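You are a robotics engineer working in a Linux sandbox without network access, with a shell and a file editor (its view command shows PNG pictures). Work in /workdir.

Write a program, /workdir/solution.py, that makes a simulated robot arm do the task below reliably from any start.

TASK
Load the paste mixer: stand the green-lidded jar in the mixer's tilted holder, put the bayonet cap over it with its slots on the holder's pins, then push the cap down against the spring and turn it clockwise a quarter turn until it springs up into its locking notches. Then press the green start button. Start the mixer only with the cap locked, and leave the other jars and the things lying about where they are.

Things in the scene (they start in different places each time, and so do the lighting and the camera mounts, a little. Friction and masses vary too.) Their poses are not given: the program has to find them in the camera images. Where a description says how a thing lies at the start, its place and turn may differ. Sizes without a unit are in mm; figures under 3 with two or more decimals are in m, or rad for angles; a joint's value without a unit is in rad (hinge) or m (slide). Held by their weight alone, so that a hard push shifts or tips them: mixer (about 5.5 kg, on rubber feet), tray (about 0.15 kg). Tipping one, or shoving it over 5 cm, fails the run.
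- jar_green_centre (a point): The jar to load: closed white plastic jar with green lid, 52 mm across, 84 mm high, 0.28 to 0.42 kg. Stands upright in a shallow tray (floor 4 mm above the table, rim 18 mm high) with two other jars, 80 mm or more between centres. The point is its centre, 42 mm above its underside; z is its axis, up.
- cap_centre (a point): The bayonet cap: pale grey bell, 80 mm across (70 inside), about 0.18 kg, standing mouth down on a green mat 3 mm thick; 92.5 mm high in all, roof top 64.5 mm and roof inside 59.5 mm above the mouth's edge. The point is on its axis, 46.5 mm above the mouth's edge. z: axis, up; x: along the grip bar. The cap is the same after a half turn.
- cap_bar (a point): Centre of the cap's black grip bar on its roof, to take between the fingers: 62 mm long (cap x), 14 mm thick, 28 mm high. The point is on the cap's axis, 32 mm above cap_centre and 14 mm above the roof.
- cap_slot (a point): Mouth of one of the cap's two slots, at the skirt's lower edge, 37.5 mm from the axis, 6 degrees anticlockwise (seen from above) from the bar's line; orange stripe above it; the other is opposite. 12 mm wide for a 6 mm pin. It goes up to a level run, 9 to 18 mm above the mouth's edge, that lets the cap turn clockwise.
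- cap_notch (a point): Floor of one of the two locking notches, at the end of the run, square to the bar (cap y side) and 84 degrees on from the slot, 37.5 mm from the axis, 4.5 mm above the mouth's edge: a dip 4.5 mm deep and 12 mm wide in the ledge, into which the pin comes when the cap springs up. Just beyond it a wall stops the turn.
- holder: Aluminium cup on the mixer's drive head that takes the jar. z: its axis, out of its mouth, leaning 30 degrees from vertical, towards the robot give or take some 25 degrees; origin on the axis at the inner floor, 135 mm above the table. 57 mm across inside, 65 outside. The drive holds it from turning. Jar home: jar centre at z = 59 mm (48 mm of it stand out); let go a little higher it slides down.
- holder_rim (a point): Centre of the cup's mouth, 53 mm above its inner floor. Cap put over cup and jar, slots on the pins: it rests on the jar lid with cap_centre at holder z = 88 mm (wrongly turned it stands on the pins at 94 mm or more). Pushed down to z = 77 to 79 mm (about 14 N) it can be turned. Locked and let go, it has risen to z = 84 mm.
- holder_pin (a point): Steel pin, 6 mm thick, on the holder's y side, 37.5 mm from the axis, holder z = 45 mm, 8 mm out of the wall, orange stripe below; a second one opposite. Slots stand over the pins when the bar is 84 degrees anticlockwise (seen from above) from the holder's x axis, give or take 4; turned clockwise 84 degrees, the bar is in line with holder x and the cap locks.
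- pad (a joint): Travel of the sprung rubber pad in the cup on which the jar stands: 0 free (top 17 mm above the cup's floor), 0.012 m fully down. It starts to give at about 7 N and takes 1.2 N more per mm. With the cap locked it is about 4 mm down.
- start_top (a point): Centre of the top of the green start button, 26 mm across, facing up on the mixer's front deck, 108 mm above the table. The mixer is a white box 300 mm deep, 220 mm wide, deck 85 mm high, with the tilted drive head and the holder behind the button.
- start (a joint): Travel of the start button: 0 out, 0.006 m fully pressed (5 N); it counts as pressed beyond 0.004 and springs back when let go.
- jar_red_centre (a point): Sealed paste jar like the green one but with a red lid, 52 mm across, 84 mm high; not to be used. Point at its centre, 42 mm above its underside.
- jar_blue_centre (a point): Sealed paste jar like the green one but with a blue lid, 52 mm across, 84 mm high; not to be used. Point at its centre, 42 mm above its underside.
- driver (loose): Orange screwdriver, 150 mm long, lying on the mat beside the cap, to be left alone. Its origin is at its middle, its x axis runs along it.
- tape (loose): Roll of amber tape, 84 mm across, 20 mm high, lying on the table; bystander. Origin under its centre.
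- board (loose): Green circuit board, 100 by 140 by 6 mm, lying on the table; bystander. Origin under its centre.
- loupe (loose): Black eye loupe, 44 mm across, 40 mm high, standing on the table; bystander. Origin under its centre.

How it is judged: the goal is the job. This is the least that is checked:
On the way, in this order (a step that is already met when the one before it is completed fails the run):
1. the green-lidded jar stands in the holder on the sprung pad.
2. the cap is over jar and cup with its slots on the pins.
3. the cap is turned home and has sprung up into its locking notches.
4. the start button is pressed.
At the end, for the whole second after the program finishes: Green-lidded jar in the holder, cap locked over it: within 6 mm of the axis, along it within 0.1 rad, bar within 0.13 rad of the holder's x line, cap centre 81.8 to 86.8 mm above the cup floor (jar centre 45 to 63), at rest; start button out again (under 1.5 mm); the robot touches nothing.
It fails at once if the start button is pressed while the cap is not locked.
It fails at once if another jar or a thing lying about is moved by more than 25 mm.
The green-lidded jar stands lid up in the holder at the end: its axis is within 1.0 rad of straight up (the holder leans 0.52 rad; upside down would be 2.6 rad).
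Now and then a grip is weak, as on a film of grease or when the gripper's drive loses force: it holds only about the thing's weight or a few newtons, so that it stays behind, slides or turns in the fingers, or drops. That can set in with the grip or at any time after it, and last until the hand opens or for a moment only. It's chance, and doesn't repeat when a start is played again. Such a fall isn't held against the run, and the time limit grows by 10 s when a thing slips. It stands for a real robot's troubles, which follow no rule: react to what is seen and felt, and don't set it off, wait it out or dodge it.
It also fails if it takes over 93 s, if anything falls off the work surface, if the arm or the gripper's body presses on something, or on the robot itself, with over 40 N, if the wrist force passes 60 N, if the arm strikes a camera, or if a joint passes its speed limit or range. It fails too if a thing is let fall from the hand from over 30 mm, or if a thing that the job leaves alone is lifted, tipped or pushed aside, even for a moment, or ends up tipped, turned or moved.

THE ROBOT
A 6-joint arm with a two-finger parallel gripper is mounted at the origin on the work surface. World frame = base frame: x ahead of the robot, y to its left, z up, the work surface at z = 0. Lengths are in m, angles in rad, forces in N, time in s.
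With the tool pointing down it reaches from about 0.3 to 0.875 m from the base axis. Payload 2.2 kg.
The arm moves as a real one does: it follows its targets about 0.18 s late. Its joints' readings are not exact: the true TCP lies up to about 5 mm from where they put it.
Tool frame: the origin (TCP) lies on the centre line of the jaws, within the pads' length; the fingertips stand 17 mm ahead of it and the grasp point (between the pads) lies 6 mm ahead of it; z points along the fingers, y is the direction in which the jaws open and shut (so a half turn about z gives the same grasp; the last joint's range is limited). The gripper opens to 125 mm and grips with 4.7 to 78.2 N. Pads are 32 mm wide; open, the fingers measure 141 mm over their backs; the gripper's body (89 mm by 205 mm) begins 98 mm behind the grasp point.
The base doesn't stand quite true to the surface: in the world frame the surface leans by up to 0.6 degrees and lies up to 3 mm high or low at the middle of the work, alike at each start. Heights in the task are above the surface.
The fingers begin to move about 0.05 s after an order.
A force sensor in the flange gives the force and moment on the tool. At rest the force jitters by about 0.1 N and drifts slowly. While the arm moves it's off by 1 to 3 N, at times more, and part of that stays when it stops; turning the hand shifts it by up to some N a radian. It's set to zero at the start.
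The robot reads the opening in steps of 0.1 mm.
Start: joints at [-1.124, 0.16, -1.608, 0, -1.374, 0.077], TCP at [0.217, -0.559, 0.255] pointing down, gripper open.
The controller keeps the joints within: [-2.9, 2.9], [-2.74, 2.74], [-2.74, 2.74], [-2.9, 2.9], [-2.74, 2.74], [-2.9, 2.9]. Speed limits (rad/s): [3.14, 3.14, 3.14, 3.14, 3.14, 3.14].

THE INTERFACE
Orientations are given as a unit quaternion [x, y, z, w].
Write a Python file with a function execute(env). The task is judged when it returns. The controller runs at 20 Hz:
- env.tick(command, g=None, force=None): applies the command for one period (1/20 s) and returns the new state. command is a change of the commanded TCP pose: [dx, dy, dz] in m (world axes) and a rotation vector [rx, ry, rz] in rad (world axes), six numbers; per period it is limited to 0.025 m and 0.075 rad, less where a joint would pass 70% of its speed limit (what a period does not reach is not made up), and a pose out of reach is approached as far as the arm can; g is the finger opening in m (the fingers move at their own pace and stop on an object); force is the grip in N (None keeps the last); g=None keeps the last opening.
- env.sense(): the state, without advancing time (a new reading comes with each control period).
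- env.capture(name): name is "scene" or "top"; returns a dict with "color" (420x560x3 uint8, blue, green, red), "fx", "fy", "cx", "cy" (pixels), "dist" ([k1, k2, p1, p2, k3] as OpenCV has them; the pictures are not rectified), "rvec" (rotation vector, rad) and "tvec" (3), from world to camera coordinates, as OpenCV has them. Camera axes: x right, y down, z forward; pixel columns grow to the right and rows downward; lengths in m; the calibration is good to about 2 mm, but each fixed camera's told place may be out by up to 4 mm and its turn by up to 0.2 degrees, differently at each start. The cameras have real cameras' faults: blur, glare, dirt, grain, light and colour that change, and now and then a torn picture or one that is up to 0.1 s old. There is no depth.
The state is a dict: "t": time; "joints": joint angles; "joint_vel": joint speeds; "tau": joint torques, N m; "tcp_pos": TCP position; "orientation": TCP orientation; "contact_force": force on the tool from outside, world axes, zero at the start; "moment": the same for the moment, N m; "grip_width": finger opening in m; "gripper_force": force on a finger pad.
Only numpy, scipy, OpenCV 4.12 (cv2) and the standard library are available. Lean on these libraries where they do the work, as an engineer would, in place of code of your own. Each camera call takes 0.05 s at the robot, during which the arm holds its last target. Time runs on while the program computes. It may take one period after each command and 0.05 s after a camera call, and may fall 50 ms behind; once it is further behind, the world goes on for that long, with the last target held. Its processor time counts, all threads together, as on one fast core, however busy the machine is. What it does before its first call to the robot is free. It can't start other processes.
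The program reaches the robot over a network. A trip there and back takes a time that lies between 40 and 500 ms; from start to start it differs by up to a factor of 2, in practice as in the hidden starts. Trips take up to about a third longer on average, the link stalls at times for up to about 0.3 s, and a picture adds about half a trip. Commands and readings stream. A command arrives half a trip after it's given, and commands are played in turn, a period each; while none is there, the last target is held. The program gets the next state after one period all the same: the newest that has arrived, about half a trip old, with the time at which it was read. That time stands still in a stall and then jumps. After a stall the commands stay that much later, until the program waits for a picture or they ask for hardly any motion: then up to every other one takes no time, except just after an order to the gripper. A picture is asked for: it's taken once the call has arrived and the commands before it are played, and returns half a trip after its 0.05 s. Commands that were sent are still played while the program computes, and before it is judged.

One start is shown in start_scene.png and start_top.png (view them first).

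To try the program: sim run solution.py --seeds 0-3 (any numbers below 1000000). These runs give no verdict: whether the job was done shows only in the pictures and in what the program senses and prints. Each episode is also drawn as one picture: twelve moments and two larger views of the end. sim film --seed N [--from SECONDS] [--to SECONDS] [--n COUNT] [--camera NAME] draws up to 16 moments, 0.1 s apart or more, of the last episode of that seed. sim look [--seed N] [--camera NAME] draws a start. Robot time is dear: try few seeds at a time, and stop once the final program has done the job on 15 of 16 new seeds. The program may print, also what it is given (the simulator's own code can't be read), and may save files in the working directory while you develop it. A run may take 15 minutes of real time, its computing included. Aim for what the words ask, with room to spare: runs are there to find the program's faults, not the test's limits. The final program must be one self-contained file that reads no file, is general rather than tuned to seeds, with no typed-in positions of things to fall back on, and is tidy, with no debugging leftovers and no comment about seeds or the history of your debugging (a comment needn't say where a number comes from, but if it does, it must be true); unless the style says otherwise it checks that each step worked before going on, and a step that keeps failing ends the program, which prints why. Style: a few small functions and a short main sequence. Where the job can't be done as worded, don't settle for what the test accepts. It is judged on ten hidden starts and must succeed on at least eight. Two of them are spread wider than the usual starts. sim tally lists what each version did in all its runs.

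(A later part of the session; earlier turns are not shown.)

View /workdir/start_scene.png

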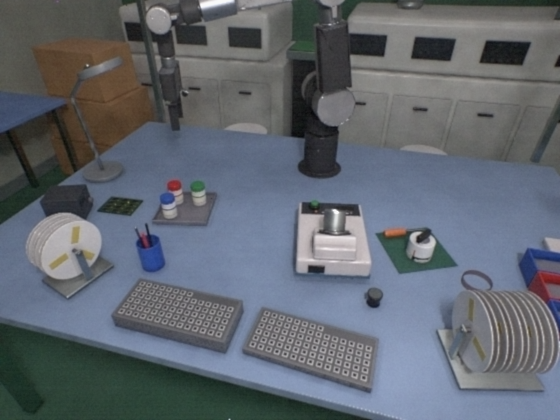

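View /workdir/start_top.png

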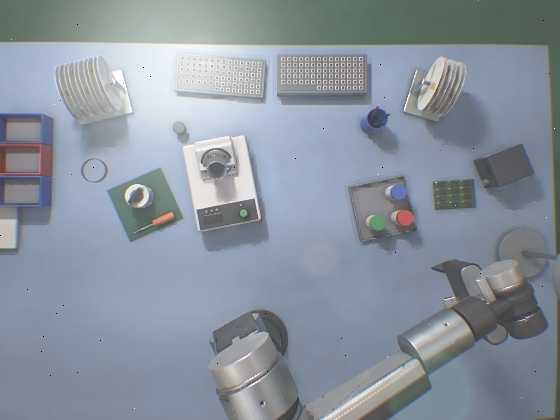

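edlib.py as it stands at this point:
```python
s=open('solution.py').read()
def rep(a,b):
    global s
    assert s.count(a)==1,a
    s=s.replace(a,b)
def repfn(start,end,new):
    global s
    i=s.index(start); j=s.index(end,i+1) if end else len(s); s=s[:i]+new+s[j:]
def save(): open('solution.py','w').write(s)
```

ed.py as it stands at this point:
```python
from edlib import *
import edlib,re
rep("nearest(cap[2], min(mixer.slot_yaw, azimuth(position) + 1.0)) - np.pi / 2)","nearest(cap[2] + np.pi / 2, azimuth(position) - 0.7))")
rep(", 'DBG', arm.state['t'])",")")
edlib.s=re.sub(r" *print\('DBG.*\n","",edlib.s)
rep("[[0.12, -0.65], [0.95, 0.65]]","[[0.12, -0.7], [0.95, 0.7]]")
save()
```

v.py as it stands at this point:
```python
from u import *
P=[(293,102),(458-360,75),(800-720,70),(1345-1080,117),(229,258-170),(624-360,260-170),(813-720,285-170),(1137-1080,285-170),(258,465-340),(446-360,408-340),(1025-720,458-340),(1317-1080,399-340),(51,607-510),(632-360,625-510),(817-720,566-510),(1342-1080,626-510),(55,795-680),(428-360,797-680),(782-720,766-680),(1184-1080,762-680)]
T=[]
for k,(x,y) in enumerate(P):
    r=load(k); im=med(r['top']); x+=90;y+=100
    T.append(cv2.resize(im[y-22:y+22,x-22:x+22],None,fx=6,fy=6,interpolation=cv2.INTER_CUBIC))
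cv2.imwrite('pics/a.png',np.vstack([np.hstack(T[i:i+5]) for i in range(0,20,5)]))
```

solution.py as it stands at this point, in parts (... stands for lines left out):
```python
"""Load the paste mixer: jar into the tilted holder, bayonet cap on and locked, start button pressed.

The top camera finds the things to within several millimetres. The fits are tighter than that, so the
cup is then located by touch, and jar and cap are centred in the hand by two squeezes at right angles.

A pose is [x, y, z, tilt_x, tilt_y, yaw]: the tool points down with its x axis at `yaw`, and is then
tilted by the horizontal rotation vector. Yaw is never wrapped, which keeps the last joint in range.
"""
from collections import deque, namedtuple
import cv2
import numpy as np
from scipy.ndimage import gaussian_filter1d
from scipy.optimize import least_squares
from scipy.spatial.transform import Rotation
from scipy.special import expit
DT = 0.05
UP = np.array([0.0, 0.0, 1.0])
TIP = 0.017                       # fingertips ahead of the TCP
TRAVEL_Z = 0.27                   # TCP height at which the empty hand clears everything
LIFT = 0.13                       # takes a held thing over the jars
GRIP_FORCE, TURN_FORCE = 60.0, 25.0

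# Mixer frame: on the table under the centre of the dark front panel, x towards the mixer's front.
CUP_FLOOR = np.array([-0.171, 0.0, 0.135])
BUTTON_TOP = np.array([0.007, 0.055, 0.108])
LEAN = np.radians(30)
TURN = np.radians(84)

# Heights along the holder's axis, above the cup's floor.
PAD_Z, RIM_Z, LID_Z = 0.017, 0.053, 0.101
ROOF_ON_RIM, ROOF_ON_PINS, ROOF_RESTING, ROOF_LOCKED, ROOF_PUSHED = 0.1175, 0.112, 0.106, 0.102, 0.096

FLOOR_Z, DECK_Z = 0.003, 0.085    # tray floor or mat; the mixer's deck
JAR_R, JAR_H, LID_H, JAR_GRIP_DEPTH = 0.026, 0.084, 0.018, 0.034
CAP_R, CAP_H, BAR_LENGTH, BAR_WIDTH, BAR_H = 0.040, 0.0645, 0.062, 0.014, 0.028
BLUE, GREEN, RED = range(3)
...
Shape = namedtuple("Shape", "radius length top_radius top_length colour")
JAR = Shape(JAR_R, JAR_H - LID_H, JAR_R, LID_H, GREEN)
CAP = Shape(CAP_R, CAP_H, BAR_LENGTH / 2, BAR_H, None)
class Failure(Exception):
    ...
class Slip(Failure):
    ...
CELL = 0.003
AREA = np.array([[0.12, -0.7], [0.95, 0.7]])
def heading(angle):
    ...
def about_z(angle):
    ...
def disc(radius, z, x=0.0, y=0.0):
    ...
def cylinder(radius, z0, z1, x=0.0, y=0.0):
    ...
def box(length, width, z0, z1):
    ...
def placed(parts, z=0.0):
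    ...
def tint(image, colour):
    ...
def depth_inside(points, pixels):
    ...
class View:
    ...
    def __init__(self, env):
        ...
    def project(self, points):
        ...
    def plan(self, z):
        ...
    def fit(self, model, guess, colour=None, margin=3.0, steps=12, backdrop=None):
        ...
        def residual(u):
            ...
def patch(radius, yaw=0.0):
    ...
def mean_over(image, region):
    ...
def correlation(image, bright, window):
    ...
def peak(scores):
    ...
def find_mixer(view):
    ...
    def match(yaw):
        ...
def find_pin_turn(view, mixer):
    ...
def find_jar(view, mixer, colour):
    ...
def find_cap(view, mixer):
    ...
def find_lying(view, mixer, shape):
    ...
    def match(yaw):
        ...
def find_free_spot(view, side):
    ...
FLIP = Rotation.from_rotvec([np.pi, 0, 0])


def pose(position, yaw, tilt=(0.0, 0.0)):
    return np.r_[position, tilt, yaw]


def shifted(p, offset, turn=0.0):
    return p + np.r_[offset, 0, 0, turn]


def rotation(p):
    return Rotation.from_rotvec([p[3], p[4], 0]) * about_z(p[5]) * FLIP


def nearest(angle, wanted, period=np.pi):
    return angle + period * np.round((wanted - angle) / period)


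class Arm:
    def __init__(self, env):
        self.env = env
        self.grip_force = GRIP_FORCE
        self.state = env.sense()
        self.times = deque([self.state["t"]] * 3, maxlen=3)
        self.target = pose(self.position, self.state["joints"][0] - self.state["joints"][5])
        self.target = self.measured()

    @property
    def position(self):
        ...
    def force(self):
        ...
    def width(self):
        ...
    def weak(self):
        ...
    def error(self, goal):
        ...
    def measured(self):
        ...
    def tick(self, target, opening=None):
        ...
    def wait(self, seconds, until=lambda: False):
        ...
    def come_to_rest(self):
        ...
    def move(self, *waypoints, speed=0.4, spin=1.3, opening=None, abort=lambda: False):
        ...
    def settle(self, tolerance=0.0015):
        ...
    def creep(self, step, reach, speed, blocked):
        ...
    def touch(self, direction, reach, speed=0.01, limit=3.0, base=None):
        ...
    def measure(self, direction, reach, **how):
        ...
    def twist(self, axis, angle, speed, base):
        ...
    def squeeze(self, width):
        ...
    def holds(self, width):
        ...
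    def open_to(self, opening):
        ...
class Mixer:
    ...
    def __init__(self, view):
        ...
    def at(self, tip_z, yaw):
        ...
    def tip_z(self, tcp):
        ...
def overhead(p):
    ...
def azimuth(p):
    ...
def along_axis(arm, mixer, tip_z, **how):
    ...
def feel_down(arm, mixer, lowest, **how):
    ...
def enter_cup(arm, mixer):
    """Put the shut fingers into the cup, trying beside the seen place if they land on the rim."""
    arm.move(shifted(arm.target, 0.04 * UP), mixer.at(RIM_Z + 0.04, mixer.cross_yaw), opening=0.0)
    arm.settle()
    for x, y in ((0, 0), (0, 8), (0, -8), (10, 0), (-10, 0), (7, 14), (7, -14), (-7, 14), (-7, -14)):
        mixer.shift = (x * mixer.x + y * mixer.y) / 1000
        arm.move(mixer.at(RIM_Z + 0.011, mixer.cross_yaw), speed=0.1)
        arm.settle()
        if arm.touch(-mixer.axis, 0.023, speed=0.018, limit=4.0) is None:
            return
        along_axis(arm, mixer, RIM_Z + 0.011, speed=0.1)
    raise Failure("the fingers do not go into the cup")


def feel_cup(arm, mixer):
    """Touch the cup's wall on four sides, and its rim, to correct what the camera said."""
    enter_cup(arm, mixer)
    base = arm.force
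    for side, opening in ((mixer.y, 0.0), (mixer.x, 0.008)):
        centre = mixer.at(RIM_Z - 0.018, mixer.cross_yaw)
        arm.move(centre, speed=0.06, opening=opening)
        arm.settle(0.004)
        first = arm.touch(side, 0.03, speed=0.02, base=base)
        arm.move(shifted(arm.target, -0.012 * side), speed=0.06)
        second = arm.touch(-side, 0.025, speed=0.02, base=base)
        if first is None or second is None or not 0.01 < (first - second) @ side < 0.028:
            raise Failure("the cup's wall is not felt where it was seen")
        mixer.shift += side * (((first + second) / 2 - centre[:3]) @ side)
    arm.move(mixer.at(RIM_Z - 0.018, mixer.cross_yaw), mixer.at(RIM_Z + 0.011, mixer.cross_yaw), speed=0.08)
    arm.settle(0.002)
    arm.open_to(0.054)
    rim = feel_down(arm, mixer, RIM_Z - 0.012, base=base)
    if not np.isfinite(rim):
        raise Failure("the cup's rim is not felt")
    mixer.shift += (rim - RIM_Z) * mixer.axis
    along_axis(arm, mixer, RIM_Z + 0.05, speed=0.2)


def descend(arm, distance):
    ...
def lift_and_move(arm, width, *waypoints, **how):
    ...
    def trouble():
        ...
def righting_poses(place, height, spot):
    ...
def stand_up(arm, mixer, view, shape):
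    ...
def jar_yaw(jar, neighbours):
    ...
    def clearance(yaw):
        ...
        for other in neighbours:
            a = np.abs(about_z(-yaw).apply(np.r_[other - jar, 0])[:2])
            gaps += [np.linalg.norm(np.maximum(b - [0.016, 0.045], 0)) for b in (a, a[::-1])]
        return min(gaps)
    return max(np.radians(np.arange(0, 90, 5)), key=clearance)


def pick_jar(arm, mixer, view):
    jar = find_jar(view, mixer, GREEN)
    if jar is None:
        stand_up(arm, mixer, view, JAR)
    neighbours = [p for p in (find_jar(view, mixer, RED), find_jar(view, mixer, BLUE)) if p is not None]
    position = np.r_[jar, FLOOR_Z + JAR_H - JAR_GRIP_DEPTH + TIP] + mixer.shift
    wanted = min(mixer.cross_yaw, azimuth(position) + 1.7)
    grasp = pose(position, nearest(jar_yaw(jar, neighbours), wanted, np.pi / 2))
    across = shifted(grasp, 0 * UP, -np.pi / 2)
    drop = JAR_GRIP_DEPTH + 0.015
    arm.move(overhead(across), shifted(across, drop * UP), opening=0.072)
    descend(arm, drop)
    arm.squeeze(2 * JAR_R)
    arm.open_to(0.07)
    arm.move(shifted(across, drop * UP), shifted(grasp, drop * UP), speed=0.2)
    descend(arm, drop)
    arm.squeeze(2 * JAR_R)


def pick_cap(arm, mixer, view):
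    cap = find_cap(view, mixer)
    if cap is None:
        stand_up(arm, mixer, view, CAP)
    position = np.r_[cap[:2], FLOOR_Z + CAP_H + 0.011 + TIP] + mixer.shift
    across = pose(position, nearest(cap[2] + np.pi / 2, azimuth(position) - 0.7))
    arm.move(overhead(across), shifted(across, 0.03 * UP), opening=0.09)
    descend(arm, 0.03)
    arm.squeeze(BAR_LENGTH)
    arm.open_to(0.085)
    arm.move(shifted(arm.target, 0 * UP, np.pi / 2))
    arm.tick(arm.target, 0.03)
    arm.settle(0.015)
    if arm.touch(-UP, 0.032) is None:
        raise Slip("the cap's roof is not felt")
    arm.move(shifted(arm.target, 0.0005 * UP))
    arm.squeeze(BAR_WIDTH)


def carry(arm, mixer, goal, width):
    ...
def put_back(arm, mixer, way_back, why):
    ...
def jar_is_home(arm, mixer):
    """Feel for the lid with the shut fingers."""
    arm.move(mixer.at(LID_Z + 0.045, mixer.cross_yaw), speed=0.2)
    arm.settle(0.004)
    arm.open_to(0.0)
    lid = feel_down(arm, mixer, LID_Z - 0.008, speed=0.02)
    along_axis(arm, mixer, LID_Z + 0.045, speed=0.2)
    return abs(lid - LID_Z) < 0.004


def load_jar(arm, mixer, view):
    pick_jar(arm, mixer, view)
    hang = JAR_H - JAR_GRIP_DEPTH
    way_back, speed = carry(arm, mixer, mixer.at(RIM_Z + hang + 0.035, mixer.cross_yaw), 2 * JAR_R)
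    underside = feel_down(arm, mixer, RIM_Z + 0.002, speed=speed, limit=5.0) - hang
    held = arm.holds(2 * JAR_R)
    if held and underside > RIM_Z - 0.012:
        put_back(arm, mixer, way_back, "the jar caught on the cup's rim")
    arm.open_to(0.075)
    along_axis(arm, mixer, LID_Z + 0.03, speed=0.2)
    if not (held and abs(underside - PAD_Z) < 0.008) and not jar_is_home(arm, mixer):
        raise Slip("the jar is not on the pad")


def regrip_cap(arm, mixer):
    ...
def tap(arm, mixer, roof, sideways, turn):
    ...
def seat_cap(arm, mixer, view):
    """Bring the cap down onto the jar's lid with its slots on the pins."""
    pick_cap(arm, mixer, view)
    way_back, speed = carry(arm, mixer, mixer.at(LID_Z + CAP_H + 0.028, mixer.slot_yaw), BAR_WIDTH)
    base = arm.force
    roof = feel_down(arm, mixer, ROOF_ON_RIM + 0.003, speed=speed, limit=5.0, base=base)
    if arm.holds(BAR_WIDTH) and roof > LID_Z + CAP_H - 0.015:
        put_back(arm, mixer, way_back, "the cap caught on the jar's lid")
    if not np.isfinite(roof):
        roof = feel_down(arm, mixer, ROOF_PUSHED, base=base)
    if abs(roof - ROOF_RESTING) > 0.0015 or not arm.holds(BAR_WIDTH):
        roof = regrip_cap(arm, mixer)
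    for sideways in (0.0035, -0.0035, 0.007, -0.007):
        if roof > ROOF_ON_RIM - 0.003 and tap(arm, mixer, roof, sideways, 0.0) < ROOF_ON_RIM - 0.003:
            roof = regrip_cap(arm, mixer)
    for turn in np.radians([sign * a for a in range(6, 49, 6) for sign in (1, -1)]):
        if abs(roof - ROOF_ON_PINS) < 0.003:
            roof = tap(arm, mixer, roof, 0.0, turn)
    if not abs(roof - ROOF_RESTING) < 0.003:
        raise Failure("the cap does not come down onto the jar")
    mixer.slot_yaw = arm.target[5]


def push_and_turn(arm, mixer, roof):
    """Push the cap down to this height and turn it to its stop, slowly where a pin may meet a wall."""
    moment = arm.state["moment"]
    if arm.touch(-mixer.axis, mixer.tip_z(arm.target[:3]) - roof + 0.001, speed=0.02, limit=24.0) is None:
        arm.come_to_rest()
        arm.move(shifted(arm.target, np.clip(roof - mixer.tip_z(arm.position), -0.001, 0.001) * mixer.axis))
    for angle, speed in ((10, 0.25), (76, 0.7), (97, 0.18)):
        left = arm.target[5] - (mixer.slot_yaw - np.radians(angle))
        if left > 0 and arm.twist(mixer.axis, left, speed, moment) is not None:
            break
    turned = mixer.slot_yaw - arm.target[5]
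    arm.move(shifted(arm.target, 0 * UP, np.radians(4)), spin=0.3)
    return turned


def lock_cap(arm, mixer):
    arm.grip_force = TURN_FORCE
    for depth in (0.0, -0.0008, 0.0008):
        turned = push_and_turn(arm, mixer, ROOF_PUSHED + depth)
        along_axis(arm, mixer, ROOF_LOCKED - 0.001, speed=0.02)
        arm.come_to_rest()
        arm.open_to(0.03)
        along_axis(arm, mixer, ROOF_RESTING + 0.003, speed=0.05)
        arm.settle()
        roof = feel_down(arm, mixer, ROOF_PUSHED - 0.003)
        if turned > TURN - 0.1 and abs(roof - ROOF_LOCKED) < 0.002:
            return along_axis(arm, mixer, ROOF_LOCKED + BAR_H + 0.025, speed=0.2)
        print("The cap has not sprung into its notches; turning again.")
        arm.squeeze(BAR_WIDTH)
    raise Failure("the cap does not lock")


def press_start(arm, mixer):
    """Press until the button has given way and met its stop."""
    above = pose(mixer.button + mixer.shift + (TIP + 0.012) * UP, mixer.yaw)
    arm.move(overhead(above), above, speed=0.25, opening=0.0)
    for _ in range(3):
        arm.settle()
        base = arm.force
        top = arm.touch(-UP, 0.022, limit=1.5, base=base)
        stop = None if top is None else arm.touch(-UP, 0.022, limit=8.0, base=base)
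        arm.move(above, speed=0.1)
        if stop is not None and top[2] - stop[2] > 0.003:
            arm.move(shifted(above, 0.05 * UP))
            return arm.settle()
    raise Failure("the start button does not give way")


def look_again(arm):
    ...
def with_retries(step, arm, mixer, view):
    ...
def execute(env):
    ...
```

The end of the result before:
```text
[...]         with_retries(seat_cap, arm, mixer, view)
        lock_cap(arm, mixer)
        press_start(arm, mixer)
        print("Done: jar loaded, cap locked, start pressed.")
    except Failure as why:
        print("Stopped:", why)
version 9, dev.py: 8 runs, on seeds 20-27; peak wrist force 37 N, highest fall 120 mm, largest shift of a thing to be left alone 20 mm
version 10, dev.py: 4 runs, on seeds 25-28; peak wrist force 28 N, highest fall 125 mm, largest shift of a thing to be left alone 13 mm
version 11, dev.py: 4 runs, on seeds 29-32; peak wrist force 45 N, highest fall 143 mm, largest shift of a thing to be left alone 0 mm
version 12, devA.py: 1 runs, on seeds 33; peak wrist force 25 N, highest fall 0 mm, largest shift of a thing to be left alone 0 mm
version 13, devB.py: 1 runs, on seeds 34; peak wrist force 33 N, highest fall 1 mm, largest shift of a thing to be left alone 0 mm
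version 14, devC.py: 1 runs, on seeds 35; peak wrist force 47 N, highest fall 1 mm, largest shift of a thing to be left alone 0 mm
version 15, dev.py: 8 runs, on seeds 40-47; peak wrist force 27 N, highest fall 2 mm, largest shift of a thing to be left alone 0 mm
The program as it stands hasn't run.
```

```bash
cd /workdir; cat > ed.py <<'E'
from edlib import *
rep("roof > LID_Z + CAP_H - 0.015:","roof > ROOF_RESTING + 0.028:")
rep('"the cap caught on the jar\'s lid"','"the cap caught on the jar"')
rep("along_axis(arm, mixer, LID_Z + 0.03, speed=0.2)","along_axis(arm, mixer, LID_Z + 0.045, speed=0.2)")
rep('''    arm.move(mixer.at(LID_Z + 0.045, mixer.cross_yaw), speed=0.2)
    arm.settle(0.004)''','''    arm.settle(0.004)''')
rep('"""Feel for the lid with the shut fingers."""','"""From above the holder, feel for the lid with the shut fingers."""')
rep('''def shifted(p, offset, turn=0.0):
    return p + np.r_[offset, 0, 0, turn]
''','''def shifted(p, offset):
    return p + np.r_[offset, 0, 0, 0]


def turned(p, angle):
    return p + np.r_[0, 0, 0, 0, 0, angle]
''')
rep("shifted(grasp, 0 * UP, -np.pi / 2)","turned(grasp, -np.pi / 2)")
rep("shifted(arm.target, 0 * UP, np.pi / 2)","turned(arm.target, np.pi / 2)")
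rep('''    turned = mixer.slot_yaw - arm.target[5]
    arm.move(shifted(arm.target, 0 * UP, np.radians(4)), spin=0.3)
    return turned
''','''    total = mixer.slot_yaw - arm.target[5]
    arm.move(turned(arm.target, np.radians(4)), spin=0.3)
    return total
''')
rep('''slowly where a pin may meet a wall."""''','''slowly where a pin may meet a wall;
    then ease back to the middle of the notches. Returns how far it turned."""''')
rep("        turned = push_and_turn","        angle = push_and_turn")
rep("if turned > TURN","if angle > TURN")
rep('''def lock_cap(arm, mixer):
''','''def lock_cap(arm, mixer):
    """Turn the cap home, let go, and feel whether it has sprung up to the height of the notches."""
''')
rep('''            return along_axis(arm, mixer, ROOF_LOCKED + BAR_H + 0.025, speed=0.2)
''','''            along_axis(arm, mixer, ROOF_LOCKED + BAR_H + 0.025, speed=0.2)
            return
''')
rep("            return arm.settle()\n","            arm.settle()\n            return\n")
rep('''def load_jar(arm, mixer, view):
''','''def load_jar(arm, mixer, view):
    """Stand the green-lidded jar on the pad in the cup."""
''')
rep('''def pick_jar(arm, mixer, view):
''','''def pick_jar(arm, mixer, view):
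    """Centre the jar with one squeeze, then grip it at right angles to that."""
''')
rep('''def pick_cap(arm, mixer, view):
''','''def pick_cap(arm, mixer, view):
    """Centre the cap by squeezing the bar's ends, then grip the bar with the fingertips on the roof."""
''')
rep('''    across = pose(position, nearest(cap''','''    across = pose(position, nearest(cap''')
rep("# Heights along the holder's axis, above the cup's floor.","# Heights along the holder's axis, above the cup's floor; ROOF is the top of the cap's roof.")
rep("to within several millimetres. The fits are tighter","to about a centimetre. The fits are tighter")
rep("class Arm:\n",'class Arm:\n    """Pose-level moves and guarded touches on top of the controller\'s per-period steps."""\n\n')
save()
E
python3 ed.py; sed -n 345,450p solution.py; awk 'length>120' solution.py; sim run solution.py --seeds 100-107 | tee f1.txt
```

```text
        the commands is off (as it is at the start), and is set right."""
        goal = self.target
        for _ in range(3):
            self.wait(0.7, until=lambda: self.error(goal) < tolerance)
            if self.error(goal) < tolerance:
                return
            self.come_to_rest()
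            if self.error(goal) < max(tolerance, 0.003):
                return
            self.target = self.measured()
            self.move(goal)
        raise Failure("the arm does not get to its target")

    def creep(self, step, reach, speed, blocked):
        """Advance along the unit pose change `step` until `blocked()`; returns the pose there, or None after
        `reach`. It pauses while the link is stalled or the arm lags, so that force can't build up unseen."""
        start = self.target
        along, last = 0.0, self.state["t"]
        while True:
            here = self.measured()
            done = (here - start) @ step
            if blocked():
                self.tick(start + step * done)
                return here
            waited = self.state["t"] - last
            if along >= reach and (along - done < 0.15 * speed or waited > 1.0):
                return None
            if along < reach and along - done < 0.3 * speed + 0.002 and self.times[-1] > self.times[-2]:
                along, last = min(along + speed * DT, reach), self.state["t"]
            elif waited > 1.5:
                raise Failure("the arm does not follow")
            self.tick(start + step * along)

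    def touch(self, direction, reach, speed=0.01, limit=3.0, base=None):
        """Advance until something pushes back; returns the TCP position there, or None."""
        base = self.force if base is None else base
        stop = self.creep(pose(direction, 0), reach, speed, lambda: (base - self.force) @ direction > limit)
        return None if stop is None else stop[:3]

    def measure(self, direction, reach, **how):
        """Like `touch`, but repeated if the moment of contact was lost in a stall of the link."""
        for _ in range(3):
            contact = self.touch(direction, reach, **how)
            if contact is None or self.state["t"] - self.times[0] < 3.5 * DT:
                break
            self.move(shifted(self.target, -0.008 * direction), speed=0.05)
            self.settle()
            reach = 0.012
        return contact

    def twist(self, axis, angle, speed, base):
        """Turn clockwise about the tool's axis; returns the yaw at which something stopped it, or None."""
        pried = self.width + 0.001
        stop = self.creep(pose(0 * UP, -1), angle, speed,
                          lambda: (self.state["moment"] - base) @ axis > 0.45 or self.width > pried)
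        return None if stop is None else stop[5]

    def squeeze(self, width):
        """Close gently on something of this width, afresh if the grip feels weak."""
        for _ in range(3):
            for opening in np.arange(self.width, width - 0.004, -0.005):
                self.tick(self.target, opening)
            self.tick(self.target, 0.0)
            self.wait(1.0, until=lambda: self.holds(width) and not self.weak)
            self.wait(0.1)
            if not self.holds(width):
                raise Slip("nothing of the right width is between the fingers")
            if not self.weak:
                return
            print("The grip is weak; gripping again.")
            self.open_to(width + 0.016)
        raise Failure("the gripper has lost its force")

    def holds(self, width):
        return abs(self.width - width) < 0.004

    def open_to(self, opening):
        self.tick(self.target, opening)
        self.wait(1.5, until=lambda: abs(self.width - opening) < 0.004)


class Mixer:
    """Where the holder and the button are in the arm's coordinates."""

    def __init__(self, view):
        self.first_view = view
        x, y, yaw = find_mixer(view)
        tilt = LEAN * heading(yaw + np.pi / 2)
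        self.tilt = tilt[:2]
        self.x, self.y, self.axis = (Rotation.from_rotvec(tilt) * about_z(yaw)).as_matrix().T
        self.floor, self.button = about_z(yaw).apply([CUP_FLOOR, BUTTON_TOP]) + [x, y, 0]
        self.yaw = yaw - np.pi                  # hand turn with the pads facing sideways
        self.cross_yaw = self.yaw + np.pi / 2   # hand turn with one pad under the leaning thing
        self.slot_yaw = self.yaw + TURN + find_pin_turn(view, self)
        self.shift = np.zeros(3)                # where things are felt, less where the camera sees them
        cells = np.moveaxis(np.indices(view.plan(0.0).shape[:2]), 0, -1) * CELL + AREA[0]
        local = (cells - [x, y]) @ about_z(yaw).as_matrix()[:2, :2]
        self.beside = (abs(local - [-0.107, 0]) > [0.15, 0.11]).any(2)    # plan cells off the mixer's body

    def at(self, tip_z, yaw):
        """The hand on the holder's axis with its fingertips at this height."""
        return pose(self.floor + self.shift + (tip_z + TIP) * self.axis, yaw, self.tilt)

    def tip_z(self, tcp):
        return (tcp - self.floor - self.shift) @ self.axis - TIP

seed 100: ran (65.48 s, 0.9 s of it while the program computed)
  peaks (forces smoothed over 0.04 s; joint_speed as a share of its limit): {'wrist_N': 32.65, 'joint_speed': 0.43}
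  printed:
    The grip weakened in the lift; setting down and gripping again.
    Done: jar loaded, cap locked, start pressed.
seed 101: ran (63.87 s, 0.78 s of it while the program computed)
  peaks (forces smoothed over 0.04 s; joint_speed as a share of its limit): {'wrist_N': 17.14, 'joint_speed': 0.45}
  printed:
    The cap has not sprung into its notches; turning again.
    Done: jar loaded, cap locked, start pressed.
seed 102: ran (63.16 s, 0.77 s of it while the program computed)
  peaks (forces smoothed over 0.04 s; joint_speed as a share of its limit): {'wrist_N': 18.57, 'joint_speed': 0.56}
  printed:
    The grip weakened in the lift; setting down and gripping again.
    The grip is weak; gripping again.
    Done: jar loaded, cap locked, start pressed.
seed 103: ran (65.43 s, 0.89 s of it while the program computed)
  peaks (forces smoothed over 0.04 s; joint_speed as a share of its limit): {'wrist_N': 17.43, 'joint_speed': 0.46}
  printed:
    Done: jar loaded, cap locked, start pressed.
seed 104: ran (62.36 s, 0.74 s of it while the program computed)
  peaks (forces smoothed over 0.04 s; joint_speed as a share of its limit): {'wrist_N': 21.93, 'joint_speed': 0.43}
  printed:
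    The grip is weak; gripping again.
    The grip weakened in the lift; setting down and gripping again.
    Done: jar loaded, cap locked, start pressed.
seed 105: ran (63.79 s, 0.86 s of it while the program computed)
  peaks (forces smoothed over 0.04 s; joint_speed as a share of its limit): {'wrist_N': 17.34, 'joint_speed': 0.5}
  printed:
    Done: jar loaded, cap locked, start pressed.
seed 106: ran (60.19 s, 0.76 s of it while the program computed)
  peaks (forces smoothed over 0.04 s; joint_speed as a share of its limit): {'wrist_N': 23.08, 'joint_speed': 0.41}
  printed:
    Done: jar loaded, cap locked, start pressed.
seed 107: ran (62.62 s, 0.8 s of it while the program computed)
  peaks (forces smoothed over 0.04 s; joint_speed as a share of its limit): {'wrist_N': 20.02, 'joint_speed': 0.61}
  printed:
    Done: jar loaded, cap locked, start pressed.
seed 100 drawn, picture: /workdir/pics/film_71_100.png
seed 101 drawn, picture: /workdir/pics/film_71_101.png
seed 102 drawn, picture: /workdir/pics/film_71_102.png
seed 103 drawn, picture: /workdir/pics/film_71_103.png
seed 104 drawn, picture: /workdir/pics/film_71_104.png
seed 105 drawn, picture: /workdir/pics/film_71_105.png
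seed 106 drawn, picture: /workdir/pics/film_71_106.png
seed 107 drawn, picture: /workdir/pics/film_71_107.png
8 run
```

```bash
cd /workdir; sim run solution.py --seeds 108-115 | tee f2.txt | grep -v drawn; sim tally | tail -3; python3 - <<'E'
import re,cv2,numpy as np
F=re.findall(r'picture: (\S+)',open('f1.txt').read()+open('f2.txt').read()); T=[]
for f in F:
    im=cv2.imread(f); t=cv2.resize(im[825:1005,770:1070],None,fx=1.3,fy=1.3,interpolation=cv2.INTER_CUBIC); cv2.putText(t,f[-7:-4],(5,18),0,.6,(0,255,255),2); T.append(t)
cv2.imwrite('pics/a.png',np.vstack([np.hstack(T[i:i+4]) for i in range(0,16,4)]))
E
```

View /workdir/pics/a.png

View /workdir/pics/film_71_101.png

```text
seed 108: ran (59.91 s, 0.81 s of it while the program computed)
  peaks (forces smoothed over 0.04 s; joint_speed as a share of its limit): {'wrist_N': 16.82, 'joint_speed': 0.52}
  printed:
    Done: jar loaded, cap locked, start pressed.
seed 109: ran (60.08 s, 0.88 s of it while the program computed)
  peaks (forces smoothed over 0.04 s; joint_speed as a share of its limit): {'wrist_N': 19.11, 'joint_speed': 0.41}
  printed:
    Done: jar loaded, cap locked, start pressed.
seed 110: ran (61.82 s, 0.78 s of it while the program computed)
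  peaks (forces smoothed over 0.04 s; joint_speed as a share of its limit): {'wrist_N': 21.03, 'joint_speed': 0.52}
  printed:
    Done: jar loaded, cap locked, start pressed.
seed 111: ran (61.54 s, 0.84 s of it while the program computed)
  peaks (forces smoothed over 0.04 s; joint_speed as a share of its limit): {'wrist_N': 17.12, 'joint_speed': 0.51}
  printed:
    Done: jar loaded, cap locked, start pressed.
seed 112: ran (64.18 s, 0.92 s of it while the program computed)
  peaks (forces smoothed over 0.04 s; joint_speed as a share of its limit): {'wrist_N': 22.64, 'joint_speed': 0.49}
  printed:
    Done: jar loaded, cap locked, start pressed.
seed 113: ran (61.18 s, 0.87 s of it while the program computed)
  peaks (forces smoothed over 0.04 s; joint_speed as a share of its limit): {'wrist_N': 17.88, 'joint_speed': 0.52}
  printed:
    Done: jar loaded, cap locked, start pressed.
seed 114: ran (59.83 s, 0.88 s of it while the program computed)
  peaks (forces smoothed over 0.04 s; joint_speed as a share of its limit): {'wrist_N': 18.23, 'joint_speed': 0.41}
  printed:
    Done: jar loaded, cap locked, start pressed.
seed 115: ran (62.63 s, 0.83 s of it while the program computed)
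  peaks (forces smoothed over 0.04 s; joint_speed as a share of its limit): {'wrist_N': 17.59, 'joint_speed': 0.59}
  printed:
    Done: jar loaded, cap locked, start pressed.
8 run
version 14, devC.py: 1 runs, on seeds 35; peak wrist force 47 N, highest fall 1 mm, largest shift of a thing to be left alone 0 mm
version 15, dev.py: 8 runs, on seeds 40-47; peak wrist force 27 N, highest fall 2 mm, largest shift of a thing to be left alone 0 mm
version 16, solution.py as it stands: 16 runs, on seeds 100-115; peak wrist force 33 N, highest fall 4 mm, largest shift of a thing to be left alone 0 mm
```

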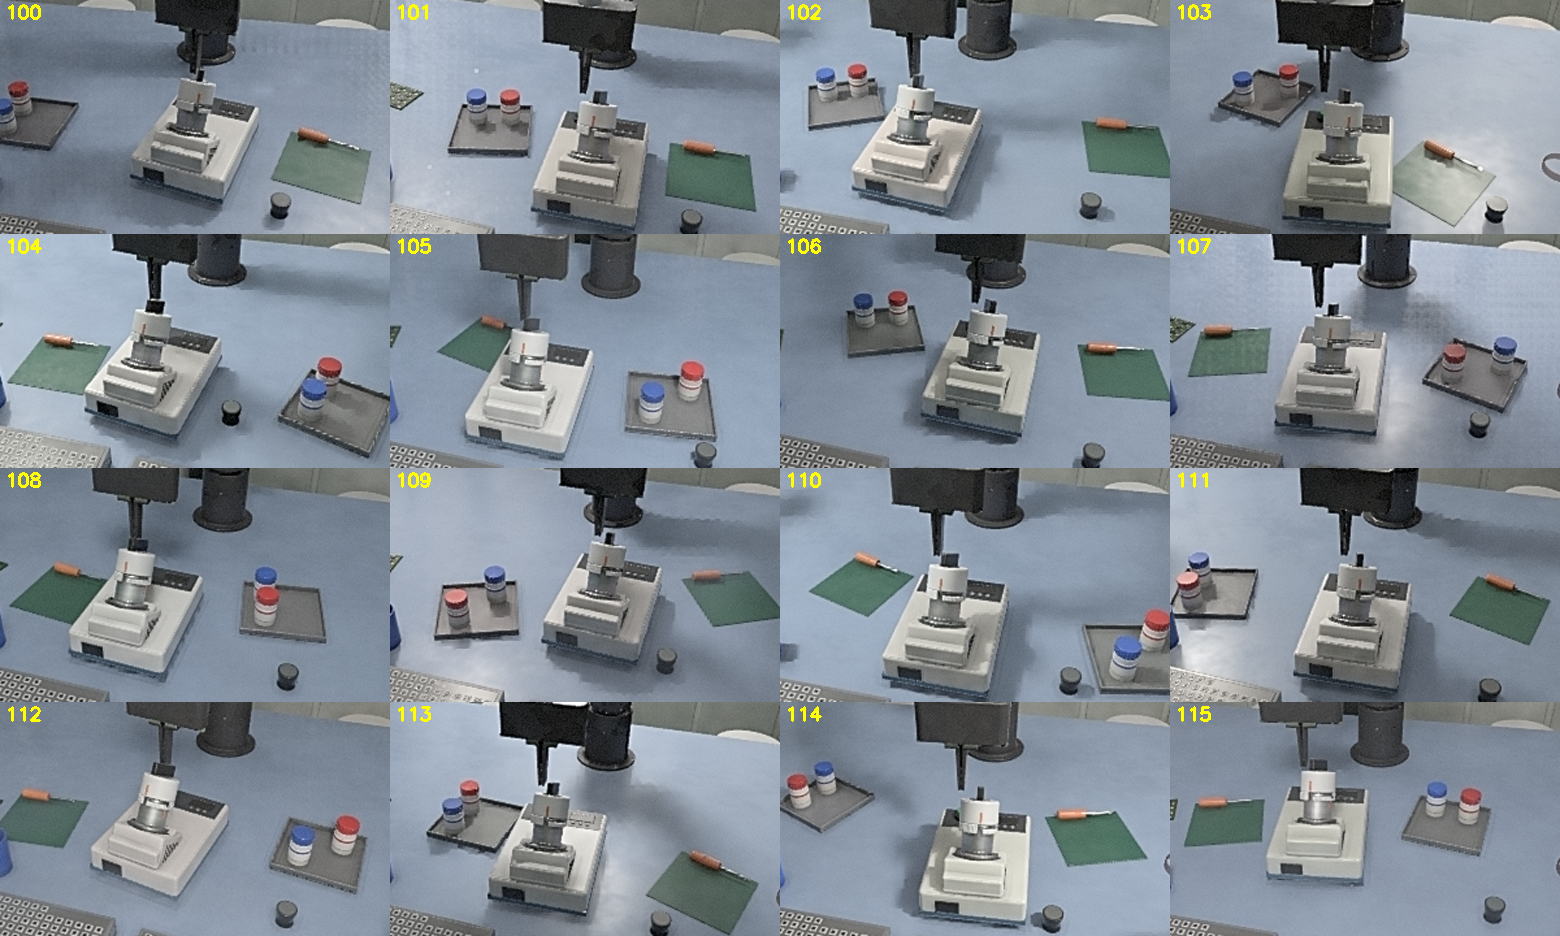

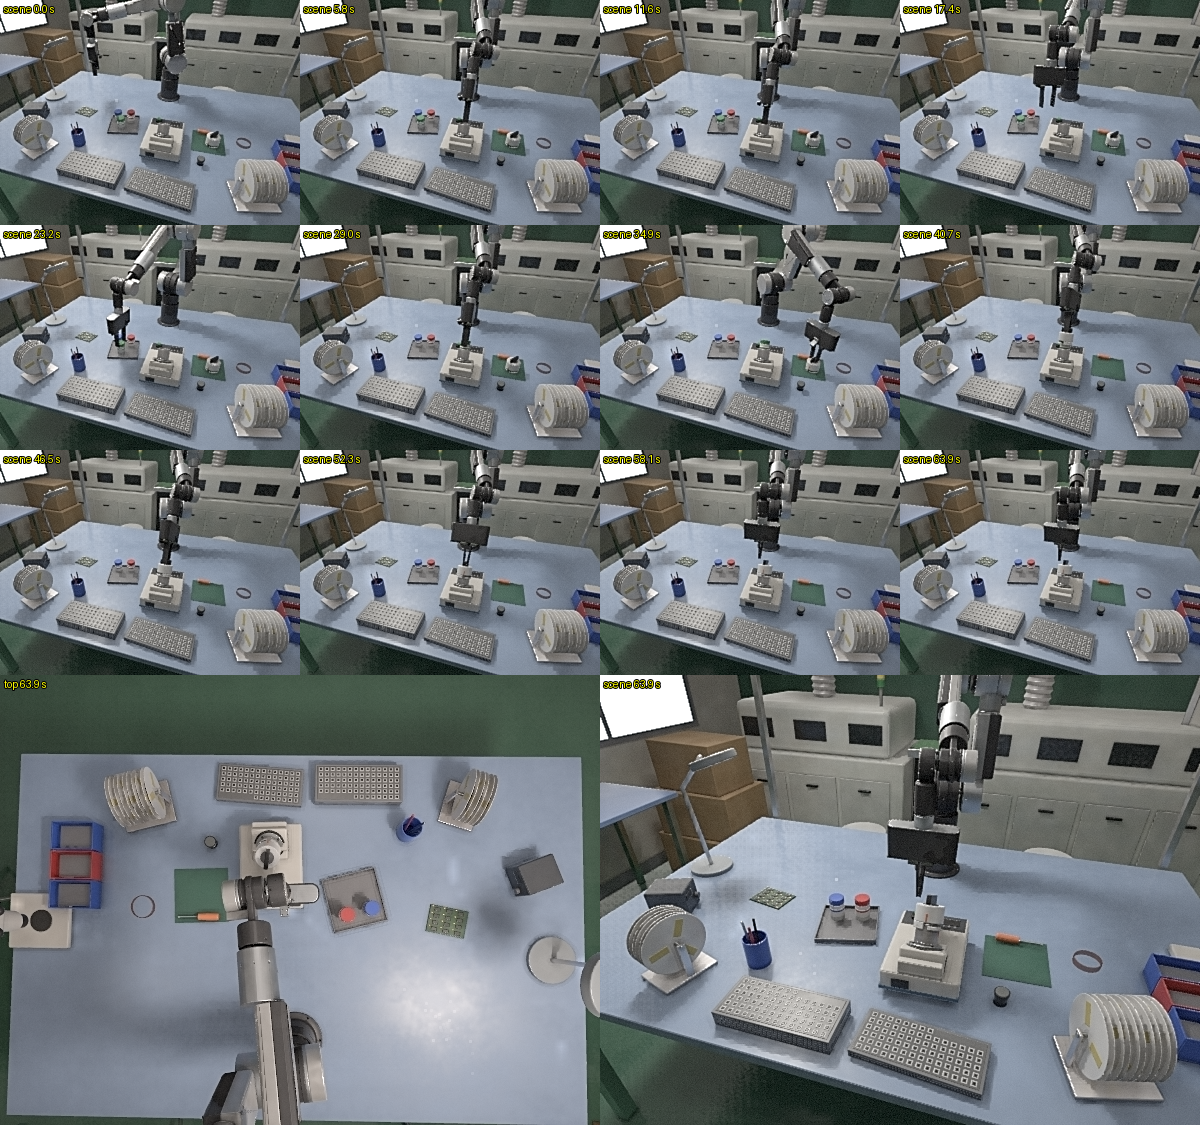

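```bash
cd /workdir && sim tally | tail -60; wc -l solution.py; python3 -c "import ast;ast.parse(open('solution.py').read());print('parses')"; grep -n -i -E "seed|debug|open\(|imwrite" solution.py
```

```text
versions 1-4: 22 runs
version 5, dev.py: 1 runs, on seeds 3; peak wrist force 29 N, highest fall 1 mm, largest shift of a thing to be left alone 0 mm
version 6, dev.py: 1 runs, on seeds 3; peak wrist force 27 N, highest fall 0 mm, largest shift of a thing to be left alone 0 mm
version 7, dev.py: 4 runs, on seeds 0-3; peak wrist force 22 N, highest fall 1 mm, largest shift of a thing to be left alone 0 mm
version 8, dev.py: 8 runs, on seeds 0-7; peak wrist force 45 N, highest fall 1 mm, largest shift of a thing to be left alone 0 mm
version 9, dev.py: 8 runs, on seeds 20-27; peak wrist force 37 N, highest fall 120 mm, largest shift of a thing to be left alone 20 mm
version 10, dev.py: 4 runs, on seeds 25-28; peak wrist force 28 N, highest fall 125 mm, largest shift of a thing to be left alone 13 mm
version 11, dev.py: 4 runs, on seeds 29-32; peak wrist force 45 N, highest fall 143 mm, largest shift of a thing to be left alone 0 mm
version 12, devA.py: 1 runs, on seeds 33; peak wrist force 25 N, highest fall 0 mm, largest shift of a thing to be left alone 0 mm
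version 13, devB.py: 1 runs, on seeds 34; peak wrist force 33 N, highest fall 1 mm, largest shift of a thing to be left alone 0 mm
version 14, devC.py: 1 runs, on seeds 35; peak wrist force 47 N, highest fall 1 mm, largest shift of a thing to be left alone 0 mm
version 15, dev.py: 8 runs, on seeds 40-47; peak wrist force 27 N, highest fall 2 mm, largest shift of a thing to be left alone 0 mm
version 16, solution.py as it stands: 16 runs, on seeds 100-115; peak wrist force 33 N, highest fall 4 mm, largest shift of a thing to be left alone 0 mm
804 solution.py
parses
```

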